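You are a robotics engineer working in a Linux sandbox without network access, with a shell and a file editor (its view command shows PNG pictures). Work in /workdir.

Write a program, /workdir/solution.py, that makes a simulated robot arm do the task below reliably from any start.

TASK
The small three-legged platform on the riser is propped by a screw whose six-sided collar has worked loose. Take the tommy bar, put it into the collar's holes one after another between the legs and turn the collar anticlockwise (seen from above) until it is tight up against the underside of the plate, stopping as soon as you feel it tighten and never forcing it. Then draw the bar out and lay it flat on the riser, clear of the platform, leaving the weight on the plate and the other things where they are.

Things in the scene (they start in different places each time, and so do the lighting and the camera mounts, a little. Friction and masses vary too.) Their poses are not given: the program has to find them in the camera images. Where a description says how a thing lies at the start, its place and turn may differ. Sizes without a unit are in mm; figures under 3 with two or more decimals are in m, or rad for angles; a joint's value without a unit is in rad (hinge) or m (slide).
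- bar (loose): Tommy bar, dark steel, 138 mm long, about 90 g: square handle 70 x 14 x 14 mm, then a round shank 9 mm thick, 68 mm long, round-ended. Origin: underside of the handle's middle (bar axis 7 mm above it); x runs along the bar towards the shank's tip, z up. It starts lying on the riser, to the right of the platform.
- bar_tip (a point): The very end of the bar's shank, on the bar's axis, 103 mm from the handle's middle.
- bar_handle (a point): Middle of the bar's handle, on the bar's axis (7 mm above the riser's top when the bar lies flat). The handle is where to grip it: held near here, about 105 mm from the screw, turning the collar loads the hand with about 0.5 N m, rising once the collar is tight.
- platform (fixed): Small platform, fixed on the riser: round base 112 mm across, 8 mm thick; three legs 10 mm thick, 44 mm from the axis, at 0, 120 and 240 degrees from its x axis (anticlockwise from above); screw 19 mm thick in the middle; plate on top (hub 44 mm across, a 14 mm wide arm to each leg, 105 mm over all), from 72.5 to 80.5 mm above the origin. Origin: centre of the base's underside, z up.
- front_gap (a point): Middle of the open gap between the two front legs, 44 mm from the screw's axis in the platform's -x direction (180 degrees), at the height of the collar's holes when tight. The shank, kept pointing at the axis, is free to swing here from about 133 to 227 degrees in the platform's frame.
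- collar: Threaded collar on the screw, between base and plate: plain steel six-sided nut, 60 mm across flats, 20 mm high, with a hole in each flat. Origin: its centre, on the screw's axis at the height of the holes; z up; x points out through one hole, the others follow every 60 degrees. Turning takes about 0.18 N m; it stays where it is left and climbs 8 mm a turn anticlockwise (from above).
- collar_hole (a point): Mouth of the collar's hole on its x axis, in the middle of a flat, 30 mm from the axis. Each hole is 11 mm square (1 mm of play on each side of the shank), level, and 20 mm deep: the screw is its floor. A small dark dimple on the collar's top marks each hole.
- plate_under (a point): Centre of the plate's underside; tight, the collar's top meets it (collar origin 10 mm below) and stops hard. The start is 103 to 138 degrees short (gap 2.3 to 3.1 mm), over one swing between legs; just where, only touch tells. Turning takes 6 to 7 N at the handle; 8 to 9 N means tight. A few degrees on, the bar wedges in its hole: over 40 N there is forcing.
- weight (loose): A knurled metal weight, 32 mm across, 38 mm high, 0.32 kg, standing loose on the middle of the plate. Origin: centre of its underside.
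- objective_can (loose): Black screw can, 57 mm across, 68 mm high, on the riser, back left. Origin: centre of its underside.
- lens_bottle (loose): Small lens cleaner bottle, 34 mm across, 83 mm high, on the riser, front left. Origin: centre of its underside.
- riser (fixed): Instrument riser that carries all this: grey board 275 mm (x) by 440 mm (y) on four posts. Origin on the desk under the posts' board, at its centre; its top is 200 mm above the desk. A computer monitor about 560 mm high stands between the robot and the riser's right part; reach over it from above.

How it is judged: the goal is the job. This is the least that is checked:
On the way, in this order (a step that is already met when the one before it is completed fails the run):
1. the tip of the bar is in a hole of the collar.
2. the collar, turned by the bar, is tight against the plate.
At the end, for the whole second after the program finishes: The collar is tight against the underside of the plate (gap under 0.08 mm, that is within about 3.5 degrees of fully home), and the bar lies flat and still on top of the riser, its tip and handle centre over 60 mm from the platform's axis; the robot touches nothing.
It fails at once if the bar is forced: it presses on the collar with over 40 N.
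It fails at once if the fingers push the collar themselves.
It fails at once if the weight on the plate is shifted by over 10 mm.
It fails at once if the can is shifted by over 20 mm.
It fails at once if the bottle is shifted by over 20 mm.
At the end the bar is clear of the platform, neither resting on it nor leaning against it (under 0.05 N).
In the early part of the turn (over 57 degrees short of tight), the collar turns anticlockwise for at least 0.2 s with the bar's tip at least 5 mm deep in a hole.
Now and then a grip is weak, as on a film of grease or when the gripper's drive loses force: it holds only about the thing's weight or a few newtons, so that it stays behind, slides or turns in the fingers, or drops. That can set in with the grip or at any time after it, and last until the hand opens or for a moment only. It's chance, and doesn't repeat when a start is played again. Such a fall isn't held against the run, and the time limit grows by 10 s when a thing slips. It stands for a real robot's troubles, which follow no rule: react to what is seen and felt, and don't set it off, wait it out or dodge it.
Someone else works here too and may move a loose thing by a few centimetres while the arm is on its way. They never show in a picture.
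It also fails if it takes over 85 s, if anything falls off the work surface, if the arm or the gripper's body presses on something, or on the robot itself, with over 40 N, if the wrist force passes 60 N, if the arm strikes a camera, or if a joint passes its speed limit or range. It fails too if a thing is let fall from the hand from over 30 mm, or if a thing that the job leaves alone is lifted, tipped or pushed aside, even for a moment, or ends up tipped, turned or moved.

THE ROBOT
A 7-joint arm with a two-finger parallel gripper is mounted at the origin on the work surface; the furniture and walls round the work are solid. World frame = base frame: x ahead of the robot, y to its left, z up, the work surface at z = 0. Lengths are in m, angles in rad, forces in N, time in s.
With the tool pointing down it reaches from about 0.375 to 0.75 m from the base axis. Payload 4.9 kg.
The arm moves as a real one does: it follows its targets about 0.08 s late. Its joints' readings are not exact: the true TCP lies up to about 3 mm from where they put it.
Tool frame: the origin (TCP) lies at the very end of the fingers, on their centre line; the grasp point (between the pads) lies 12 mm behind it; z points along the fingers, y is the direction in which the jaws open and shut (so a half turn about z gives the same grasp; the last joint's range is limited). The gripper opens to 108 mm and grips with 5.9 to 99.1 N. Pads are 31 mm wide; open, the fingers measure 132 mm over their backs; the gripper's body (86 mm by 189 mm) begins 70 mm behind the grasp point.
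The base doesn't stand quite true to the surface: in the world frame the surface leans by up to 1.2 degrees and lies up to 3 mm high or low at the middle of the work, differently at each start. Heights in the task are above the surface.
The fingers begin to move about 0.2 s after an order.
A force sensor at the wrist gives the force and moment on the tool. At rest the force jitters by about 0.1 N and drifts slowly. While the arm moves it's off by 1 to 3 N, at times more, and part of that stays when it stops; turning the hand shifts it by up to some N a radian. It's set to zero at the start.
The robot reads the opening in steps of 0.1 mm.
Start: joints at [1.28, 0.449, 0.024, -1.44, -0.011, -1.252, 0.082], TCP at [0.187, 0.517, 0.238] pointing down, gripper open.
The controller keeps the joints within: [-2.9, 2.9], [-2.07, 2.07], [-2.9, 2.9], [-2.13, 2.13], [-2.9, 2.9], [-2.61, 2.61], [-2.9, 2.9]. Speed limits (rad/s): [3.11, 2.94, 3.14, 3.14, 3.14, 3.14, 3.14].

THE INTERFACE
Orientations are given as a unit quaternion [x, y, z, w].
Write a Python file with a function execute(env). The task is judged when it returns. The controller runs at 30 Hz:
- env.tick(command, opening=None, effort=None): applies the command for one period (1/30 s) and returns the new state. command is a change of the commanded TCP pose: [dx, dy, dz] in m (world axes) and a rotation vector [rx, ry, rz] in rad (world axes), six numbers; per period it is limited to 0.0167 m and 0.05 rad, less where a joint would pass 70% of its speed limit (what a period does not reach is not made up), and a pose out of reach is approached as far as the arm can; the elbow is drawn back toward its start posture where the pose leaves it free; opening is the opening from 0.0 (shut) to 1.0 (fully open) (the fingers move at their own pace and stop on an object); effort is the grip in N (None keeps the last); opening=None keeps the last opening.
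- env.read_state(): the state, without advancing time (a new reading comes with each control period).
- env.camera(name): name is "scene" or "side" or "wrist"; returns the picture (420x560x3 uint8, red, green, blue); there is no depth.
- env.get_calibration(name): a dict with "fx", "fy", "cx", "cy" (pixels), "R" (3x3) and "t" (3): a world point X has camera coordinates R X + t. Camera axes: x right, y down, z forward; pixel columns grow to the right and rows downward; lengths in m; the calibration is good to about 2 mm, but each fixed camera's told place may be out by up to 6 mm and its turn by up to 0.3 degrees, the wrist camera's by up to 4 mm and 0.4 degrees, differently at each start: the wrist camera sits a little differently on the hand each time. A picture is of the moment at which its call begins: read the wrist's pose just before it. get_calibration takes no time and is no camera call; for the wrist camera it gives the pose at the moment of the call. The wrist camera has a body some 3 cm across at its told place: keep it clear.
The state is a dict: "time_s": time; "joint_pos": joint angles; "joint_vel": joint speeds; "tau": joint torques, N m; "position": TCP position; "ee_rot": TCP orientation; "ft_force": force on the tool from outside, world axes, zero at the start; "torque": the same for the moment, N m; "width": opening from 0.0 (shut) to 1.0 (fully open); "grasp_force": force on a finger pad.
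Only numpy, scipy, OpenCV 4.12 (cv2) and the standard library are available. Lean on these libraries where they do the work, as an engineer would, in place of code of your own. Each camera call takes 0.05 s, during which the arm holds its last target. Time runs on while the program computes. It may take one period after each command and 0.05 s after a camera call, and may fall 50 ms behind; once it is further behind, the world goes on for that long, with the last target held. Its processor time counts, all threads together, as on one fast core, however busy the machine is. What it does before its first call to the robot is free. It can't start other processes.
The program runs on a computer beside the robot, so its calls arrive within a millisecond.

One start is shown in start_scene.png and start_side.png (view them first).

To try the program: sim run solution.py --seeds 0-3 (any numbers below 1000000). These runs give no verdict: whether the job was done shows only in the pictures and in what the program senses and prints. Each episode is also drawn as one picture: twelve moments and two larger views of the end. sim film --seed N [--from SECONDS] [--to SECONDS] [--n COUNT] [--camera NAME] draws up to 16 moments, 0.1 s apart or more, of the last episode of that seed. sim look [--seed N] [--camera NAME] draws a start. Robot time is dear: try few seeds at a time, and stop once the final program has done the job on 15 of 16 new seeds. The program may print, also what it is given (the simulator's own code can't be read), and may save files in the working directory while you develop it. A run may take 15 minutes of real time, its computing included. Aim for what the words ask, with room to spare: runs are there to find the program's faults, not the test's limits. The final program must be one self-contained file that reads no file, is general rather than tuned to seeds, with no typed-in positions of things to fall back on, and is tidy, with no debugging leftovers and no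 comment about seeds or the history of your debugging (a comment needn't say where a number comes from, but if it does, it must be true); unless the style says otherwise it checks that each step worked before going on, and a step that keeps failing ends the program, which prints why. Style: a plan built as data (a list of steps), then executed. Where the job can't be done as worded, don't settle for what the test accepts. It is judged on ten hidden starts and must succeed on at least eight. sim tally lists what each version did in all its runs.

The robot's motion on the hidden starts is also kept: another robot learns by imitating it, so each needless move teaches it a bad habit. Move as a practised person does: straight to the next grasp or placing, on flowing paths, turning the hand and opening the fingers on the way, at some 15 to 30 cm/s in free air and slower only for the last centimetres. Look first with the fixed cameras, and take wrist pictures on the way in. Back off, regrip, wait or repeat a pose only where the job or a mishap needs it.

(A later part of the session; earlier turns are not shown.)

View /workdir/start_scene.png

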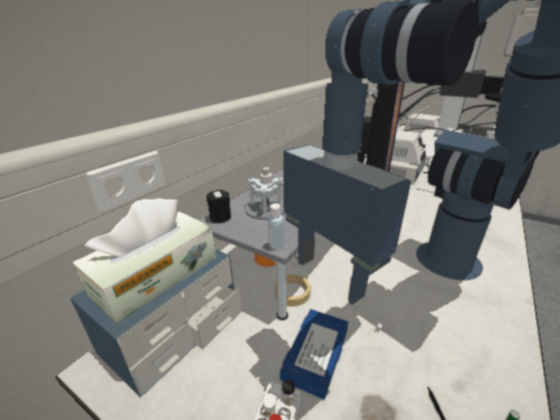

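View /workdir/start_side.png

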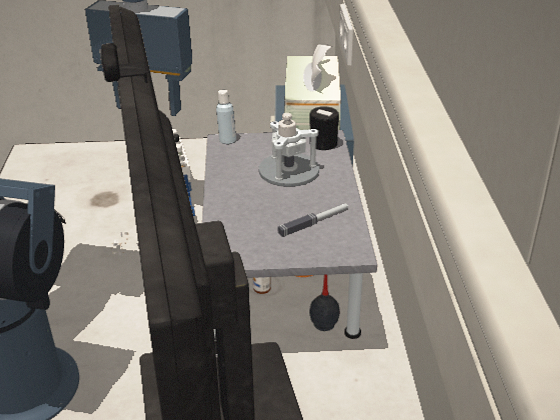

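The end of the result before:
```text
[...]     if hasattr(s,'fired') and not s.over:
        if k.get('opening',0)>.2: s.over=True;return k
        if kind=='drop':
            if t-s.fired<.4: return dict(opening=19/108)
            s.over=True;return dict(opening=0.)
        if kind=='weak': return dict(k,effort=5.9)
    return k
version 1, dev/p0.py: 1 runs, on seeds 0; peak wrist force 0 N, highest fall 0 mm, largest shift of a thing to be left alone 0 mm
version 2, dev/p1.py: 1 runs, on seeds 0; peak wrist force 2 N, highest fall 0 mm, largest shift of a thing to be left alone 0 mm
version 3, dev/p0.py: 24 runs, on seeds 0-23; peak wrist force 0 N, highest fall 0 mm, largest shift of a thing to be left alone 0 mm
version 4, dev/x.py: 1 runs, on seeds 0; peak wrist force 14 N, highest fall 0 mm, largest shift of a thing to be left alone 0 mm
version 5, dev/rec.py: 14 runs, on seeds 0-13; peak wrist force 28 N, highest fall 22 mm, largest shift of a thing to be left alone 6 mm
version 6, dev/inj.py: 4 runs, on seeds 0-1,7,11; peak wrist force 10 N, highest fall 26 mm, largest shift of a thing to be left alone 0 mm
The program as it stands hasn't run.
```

```bash
cd /workdir && sed -n '960,1142p' solution.py
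```

```bash
cd /workdir && cat dev/show.py; python3 dev/show.py 4305810 3.8 5; sim --help 2>&1 | head -30
```

```text
        if match.score < 0.25:
            return
        eye, options = (inv(self.riser) @ picture.pose)[:3, 3], []
        for z in np.arange(HANDLE_HALF, self.hole_height, MM):
            # It is the bands' top that was seen, so the neck lies under that line of sight.
            sight = match.place + UP * HANDLE_HALF - eye
            neck = eye + sight * (z + HANDLE_HALF - eye[2]) / sight[2] - UP * HANDLE_HALF
            for pitch in resting_pitches(neck, self.hole_height):
                tilted = placed(*neck, match.yaw, pitch) @ rigid([HANDLE_HALF * np.sin(pitch), 0, 0])
                score = sum(weight * rate(view, self.riser @ tilted, cues, np.zeros((1, 3)))[0]
                            for view, cues, weight in ((picture, whole_bar_cues, 2), (other, neck_cues, 1)))
                options.append((score, placement(tilted @ rigid(-NECK))))
        best = max(options, key=lambda option: option[0])[1]
        if best[4] < 7 * DEG and best[2] < 15 * MM:
            self.try_lying(picture, apply(placed(*best), NECK), best[3])
        else:
            sigma = [1.5 * MM, 1.5 * MM, 1.5 * MM, 2 * DEG, 1.5 * DEG]
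            self.bar_found, self.bar_flat = self.try_guess(picture, "bar", Tracker.BAR, best, sigma), False

    def look_on_the_way_in(self):
        picture = self.glance()
        if self.finger_fits < 5 and abs(self.arm.opening - APPROACH_OPENING) < 0.5 * MM:
            self.finger_fits += bool(self.fit(picture, "fingers"))
        self.see_platform(picture)
        self.see_bottle(picture)
        if self.bar_flat:
            self.see_lying_bar(picture)

    def band_offsets(self, picture):
        pixels, normals = self.bands
        count = len(pixels)
        offsets, found = picture.edges(pixels, normals, np.full(count, BRIGHT_LINE), np.full(count, 3.5))
        return np.where(found, offsets, np.inf)

    def note_bands(self, picture):
        points = np.array([[x, y * MM, HANDLE_HALF] for x in BANDS[2:] for y in (-3, -1, 1, 3)])
        view = inv(picture.pose) @ picture.hand @ placed(*self.bar)
        pixels = picture.project(points, view)
        normals = unit(picture.project(points + [MM, 0, 0], view) - pixels)
        self.bands = pixels, normals
        offsets = self.band_offsets(picture)
        if np.median(abs(offsets)) > BAND_SHIFT:
            raise Fault("the bar is not in the fingers as planned")
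        self.bands = pixels + np.median(offsets[np.isfinite(offsets)]) * normals, normals

    def look_at_held_bar(self):
        picture = self.glance()
        self.see_platform(picture)
        if np.median(abs(self.band_offsets(picture))) > BAND_SHIFT:
            raise Slip("the bar has moved in the fingers")

    def follow_slide(self):
        """Measure how far the held bar has slid lengthwise."""
        picture = self.glance()
        match = search(picture, picture.hand @ placed(*self.bar), neck_cues, NECK, (40 * MM, 0), 0.5 * MM)
        if match.score > 0.3:
            self.bar[0] += match.place[0] - NECK[0]


class Job:
    """The actions that the plan's steps call."""

    def __init__(self, env):
        self.env, self.arm, self.scene = env, Arm(env), None
        self.reaches = 0
        self.home = None  # pose of the gripped point of the bar's axis when it was first picked up
        self.grip_width = None
        self.hole = 0  # the hole in use, counted from the collar's x axis
        self.angle, self.radius, self.give = 0.0, 0.0, np.zeros(2)  # of the bar at the collar
        self.turning_force = 0.0
        self.tight = False

    # ---- poses and routes

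    @property
    def hole_angle(self):
        return self.scene.collar_angle + self.hole * HOLE_STEP

    def station(self):
        """Where the held bar is at the hand's target."""
        bar = inv(self.scene.riser) @ self.arm.target @ placed(*self.scene.bar)
        x, y, z = apply(bar, [BAR_TIP, 0, 0])
        return Station(np.pi + np.arctan2(-y, -x), np.hypot(x, y), z, placement(bar)[3])

    def hand_for(self, station, aside=0.0):
        tip = placed(*ring(station.radius, station.height, station.angle), station.yaw)
        return self.scene.riser @ tip @ rigid([-BAR_TIP, aside, 0]) @ inv(placed(*self.scene.bar))

    def arc_through(self, stations):
        """Hand poses that take the tip round the screw from the first station through the others."""
        poses = []
        for a, b in zip(stations, stations[1:]):
            count = 1 + int(abs(b.angle - a.angle) / (12 * DEG) * (min(a.radius, b.radius) < 60 * MM))
            poses += [self.hand_for(Station(*row)) for row in np.linspace(a, b, count + 1)[1:]]
        return poses

    def round_the_leg(self, inner, outer):
        """The stations past the right front leg that lie between two others, inner one first."""
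        leg = self.scene.platform_yaw + LEGS[2]
        return [Station(angle, radius, *(np.array(inner[2:]) * (1 - share) + np.array(outer[2:]) * share))
                for angle, radius, share in ((leg - 16 * DEG, 59 * MM, 0.45), (leg + 10 * DEG, 65 * MM, 0.7))
                if inner.angle < angle < outer.angle]

    def grasp_pose(self):
        """Fingers on the handle, where the gripper's body keeps clear of the weight and bottle."""
        scene = self.scene
        x, y, z, yaw, pitch = scene.bar
        tall = apply(inv(scene.riser @ placed(x, y, z, yaw)), [scene.riser[:3, 3], scene.bottle])
        room = box_distance(tall - GRIP_PLACES[:, None, None] * [1, 0, 0], BODY_HALF).min(1)
        place = GRIP_PLACES[np.argmax(np.minimum(room, max(WEIGHT_RADIUS, BOTTLE_RADIUS)))]
        x, y, z = apply(placed(*scene.bar), [place, 0, 0])
        tilt = pitch * scene.bar_flat
        return scene.riser @ placed(x, y, max(z - GRIP_DEPTH, FINGERTIP_GAP + PAD_HALF * tilt), yaw, tilt)

    def bottle_room(self, angle):
        """Gap between the bottle and the handle or fingers, about to enter a hole at angle."""
        scene = self.scene
        hand = self.hand_for(radial(angle, ENTRY_RADIUS + MM, scene.hole_height))
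        fingers = box_distance(apply(inv(hand), scene.bottle), [PAD_HALF, HANDLE_HALF + FINGER_THICKNESS])
        handle = box_distance(apply(inv(hand @ placed(*scene.bar)), scene.bottle), [HANDLE_END, HANDLE_HALF])
        return min(fingers, handle) - BOTTLE_RADIUS

    def lowest_entry(self, margin):
        """The first angle from which on the bar clears both the left leg and the bottle."""
        angles = self.scene.platform_yaw + np.arange(FIRST_ENTRY, np.pi, DEG)
        return max((a + DEG for a in angles if self.bottle_room(a) < margin), default=angles[0])

    def choose_hole(self):
        """The hole that leaves the longest swing."""
        for margin in (BOTTLE_MARGIN, MM):
            self.hole = np.ceil((self.lowest_entry(margin) - self.scene.collar_angle) / HOLE_STEP)
            if self.hole_angle < self.scene.platform_yaw + SWING_END - 4 * DEG:
                return
        raise Fault("the bottle is in the way of the only hole that can be turned")

    def way_home(self):
        """Hand poses from where the held bar is to just over its place on the riser."""
        now = self.station()
        x, y, z, yaw, _ = placement(inv(self.scene.riser) @ self.home @ rigid([BAR_TIP, 0, 0]))
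        home = Station(np.pi + np.arctan2(-y, -x), np.hypot(x, y), CARRY_HEIGHT, yaw)
        out = now._replace(radius=max(now.radius, 46 * MM), height=max(now.height, CARRY_HEIGHT))
        poses = self.arc_through([now, out, *self.round_the_leg(out, home)])
        return poses + [raised(self.home, CARRY_HEIGHT - 2 * HANDLE_HALF)]

    # ---- feeling

    def load(self):
        """Force on the held bar: back along it, sideways against the turning, and up."""
        force, moment = self.arm.wrench.reshape(2, 3) @ self.arm.target[:3, :3]
        return np.array([-force[0], moment[0] / SENSOR_HEIGHT, force[2]])

    def holding(self):
        return self.scene.track.held and self.arm.opening > 1.5 * HANDLE_HALF

    def grip_faults(self):
        """For each of the last periods, whether the grip was weak or the jaws were prised apart."""
        return [state["grasp_force"] < 0.5 * GRIP_FORCE
                or abs(state["width"] * FULL_OPENING - self.grip_width) > 0.8 * MM
                for state in self.arm.recent]

    def feel_held(self):
        if not self.holding():
            raise Slip("the bar has left the fingers")

    def feel_grip(self):
        self.feel_held()
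        if all(self.grip_faults()) or self.arm.opening > self.grip_width + 4 * MM:
            raise Slip("the grip has gone weak")

    def feel_bump(self, limit=BUMP_FORCE):
        if self.arm.lasting_force > limit:
            raise Fault("the hand has bumped into something")

    def feel_while_carrying(self):
        self.feel_grip()
        self.feel_bump()

    def step_at_collar(self, lead=0.0, yield_sideways=True):
        """One period with the bar at self.angle and self.radius, giving way to loads across it."""
        across = beyond(self.load()[1:], [0.4, 1.2]) * [yield_sideways, 1]
        self.give = np.clip(self.give + GIVE * PERIOD * across, -7 * MM, 7 * MM)
        station = radial(self.angle, self.radius, self.scene.hole_height + self.give[1])
        self.arm.step(self.hand_for(station, self.give[0] - lead))
```

```text
import sys;sys.path.insert(0,'dev')
from plot import *
import pickle
np.set_printoptions(precision=2,suppress=True,linewidth=200)
log,pics,ev,bands=pickle.load(open(f'dev/r_{sys.argv[1]}.pkl','rb'))
a,b=(float(sys.argv[2]),float(sys.argv[3])) if len(sys.argv)>2 else (0,999)
log=[l for l in log if a<=l[1]['time_s']<=b]
t=np.array([l[1]['time_s'] for l in log]);P=np.array([l[1]['position'] for l in log]);L=np.array([l[3] for l in log]).T;c=np.array([l[4] for l in log]).T
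v=np.r_[0,np.linalg.norm(np.diff(P,axis=0),axis=1)/np.diff(t)]
err=(P-np.array([l[5][:3,3] for l in log]))
err=np.array([e@l[5][:3,:3] for e,l in zip(err,log)])
plot(t,[('speed',v),('xyz',P.T),('angle',c[0]*57.3),('radius',c[1]*1e3),('load push/side/up',L),('Mz',np.array([l[1]['torque'][2] for l in log])),('err hand xyz',np.clip(err.T*1e3,-6,6)),('open',np.array([l[1]['width']*108 for l in log]).clip(0,50)),('grip',np.array([l[1]['grasp_force'] for l in log]))],'dev/a.png',H=150)
if len(sys.argv)>4:
  for i,n,r,x in ev:
    if a<=pics[i][0]<=b: print(i,'%.2f'%pics[i][0],pics[i][1][:5],n,r,x[:3]*1e3,x[6:9]*1e3,x[9:13]*57.3,x[13:]*[1e3,1e3,1e3,57.3,57.3])
W=[p for p in pics if p[2]=='wrist' and a<=p[0]<=b];W=[W[int(i)] for i in np.unique(np.linspace(0,len(W)-1,16).round())]
ims=[cv2.putText(p[4][:340,:,::-1].copy(),'%.2f %s'%p[:2],(5,15),0,.5,(0,255,255)) for p in W];ims+=[ims[0]*0]*(-len(ims)%4)
cv2.imwrite('dev/b.png',np.vstack([np.hstack(ims[i:i+4]) for i in range(0,len(ims),4)]))
usage: sim [-h] {run,look,film,tally} ...

positional arguments:
  {run,look,film,tally}

options:
  -h, --help            show this help message and exit
```

View /workdir/dev/a.png

View /workdir/dev/b.png

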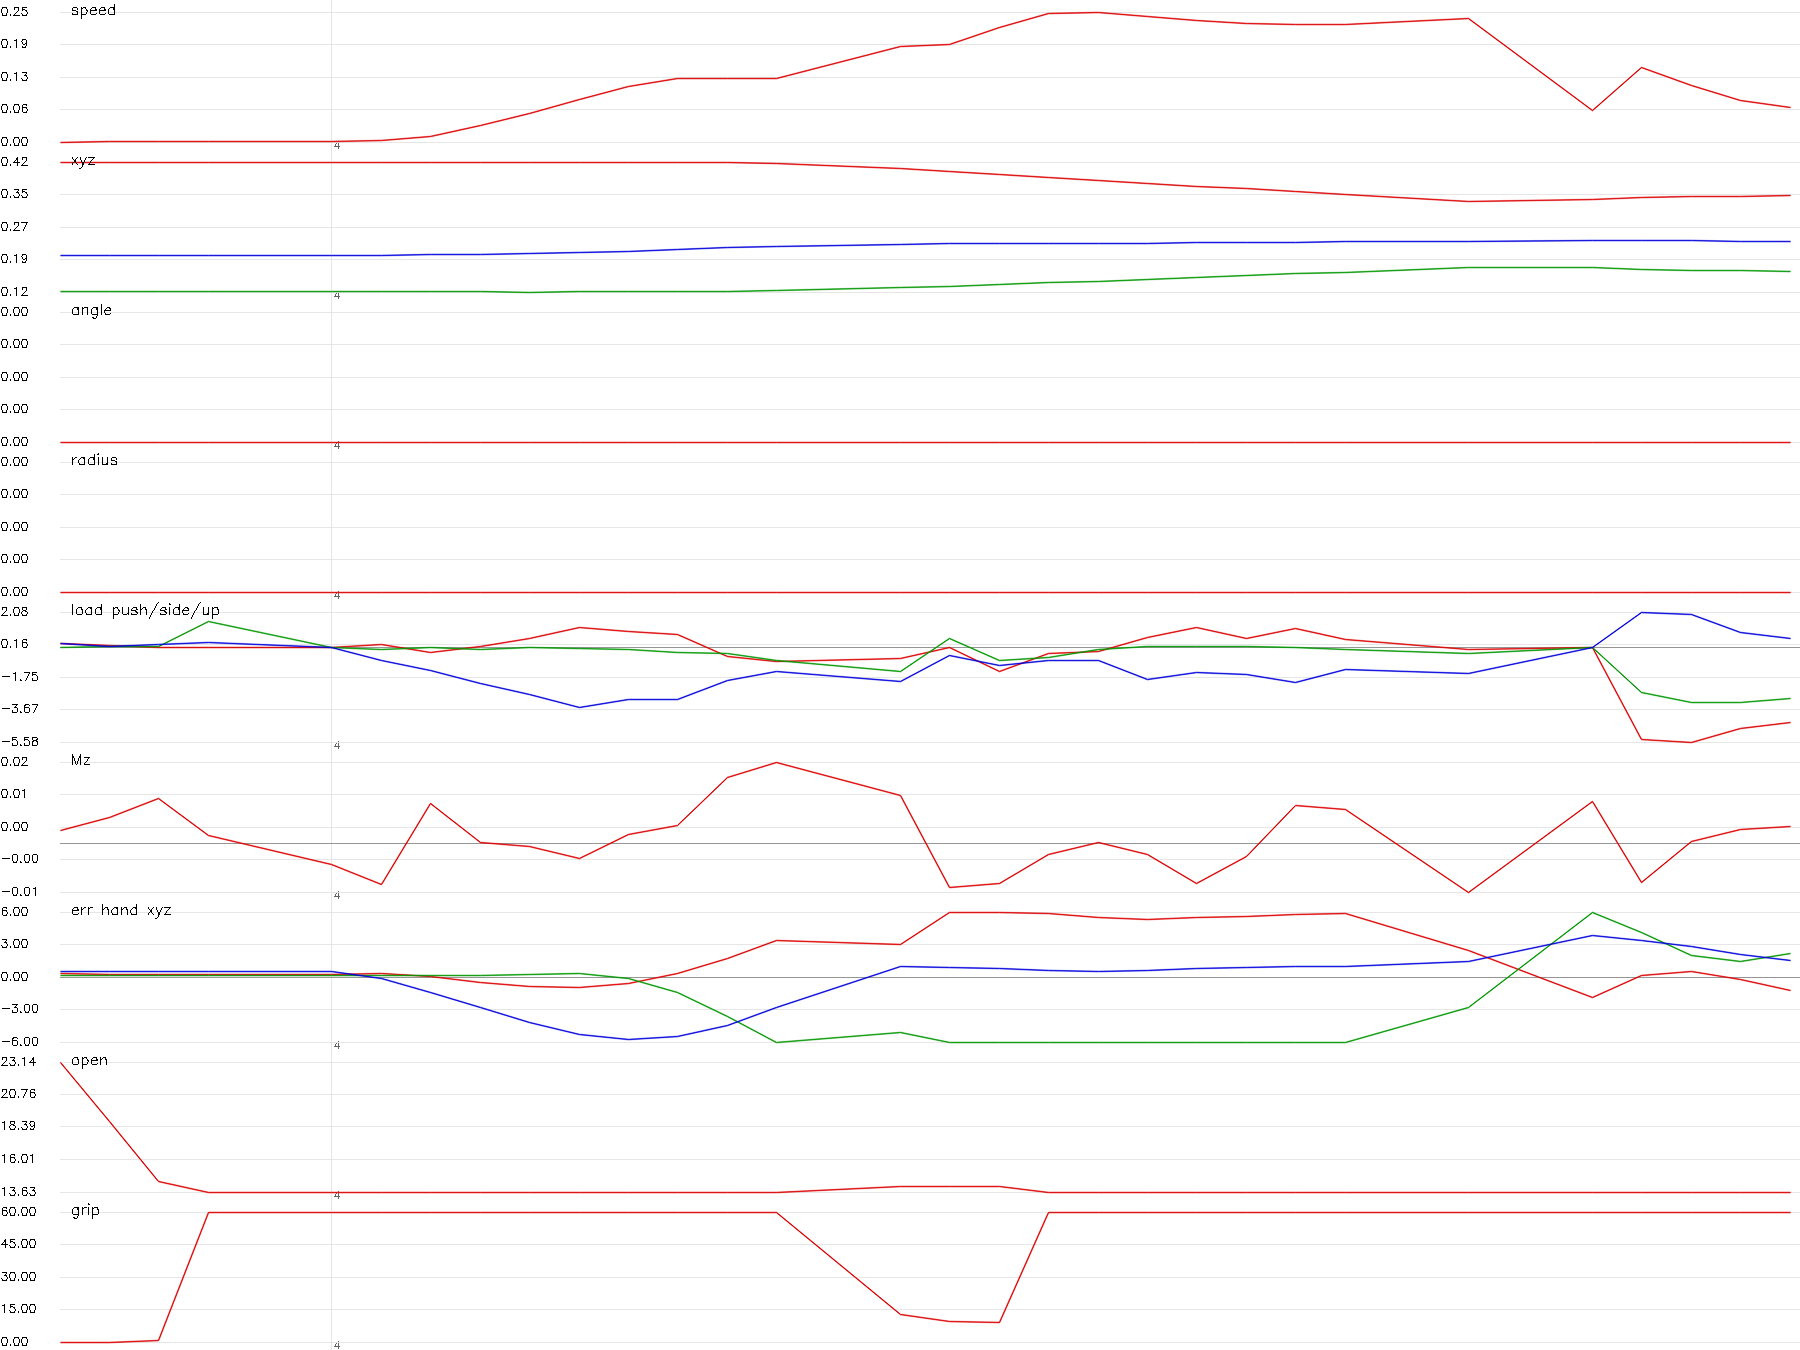

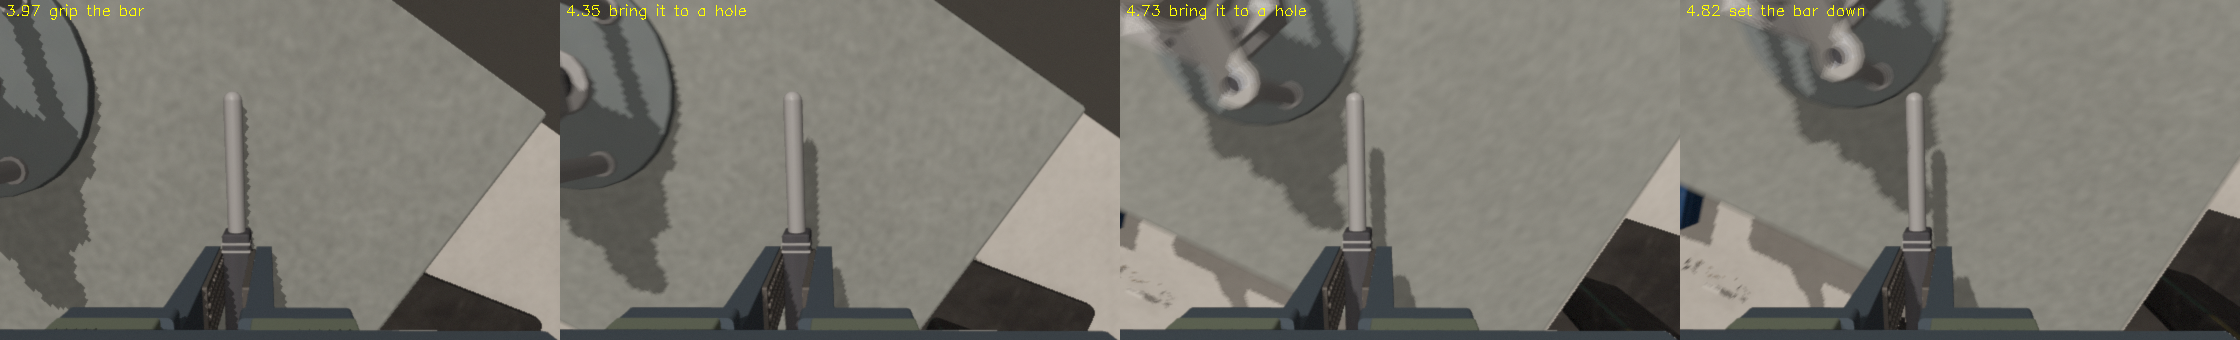

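```bash
cd /workdir && ls dev | tr '\n' ' '; python3 - <<'E'
import pickle
d=pickle.load(open('dev/s0.pkl','rb'))
print(type(d), d.keys() if hasattr(d,'keys') else [type(x) for x in d])
for k,v in (d.items() if hasattr(d,'items') else []): print(k,type(v), [type(x) for x in v] if isinstance(v,(tuple,list)) else '')
E
cat dev/p0.py
```

```text
a.png a6.png b.png b6.png bartest.py c.png d.png e1.pkl head.py inj.py inj_tail.py job.py last.log mount.py p0.log p0.py p1.py part1.py part2.py part3.py part3x.py plot.py r_4149349.pkl r_4215090.pkl r_4247135.pkl r_4291396.pkl r_4305810.pkl r_4307066.pkl r_4308590.pkl r_4358156.pkl r_4379525.pkl r_4392474.pkl r_4410369.pkl r_4422867.pkl r_4423507.pkl r_4437815.pkl rec.py replay.py s0.pkl s1.pkl s10.pkl s11.pkl s12.pkl s13.pkl s14.pkl s15.pkl s16.pkl s17.pkl s18.pkl s19.pkl s2.pkl s20.pkl s21.pkl s22.pkl s23.pkl s3.pkl s4.pkl s5.pkl s6.pkl s7.pkl s8.pkl s9.pkl show.py t1.py t2.py t3.py t4.py u.py v.py v1.py x.pkl x.py <class 'dict'> dict_keys(['s', 'scene', 'side', 'wrist'])
s <class 'dict'> 
scene <class 'tuple'> [<class 'dict'>, <class 'numpy.ndarray'>]
side <class 'tuple'> [<class 'dict'>, <class 'numpy.ndarray'>]
wrist <class 'tuple'> [<class 'dict'>, <class 'numpy.ndarray'>]
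import numpy as np, pickle, os
def execute(env):
    d={'s':env.read_state()}
    for n in ['scene','side','wrist']:
        d[n]=(env.get_calibration(n),env.camera(n))
    k=int(abs(d['side'][0]['t'][0])*1e7)
    pickle.dump(d,open(f'/workdir/dev/st_{k}.pkl','wb'));print(k)
```

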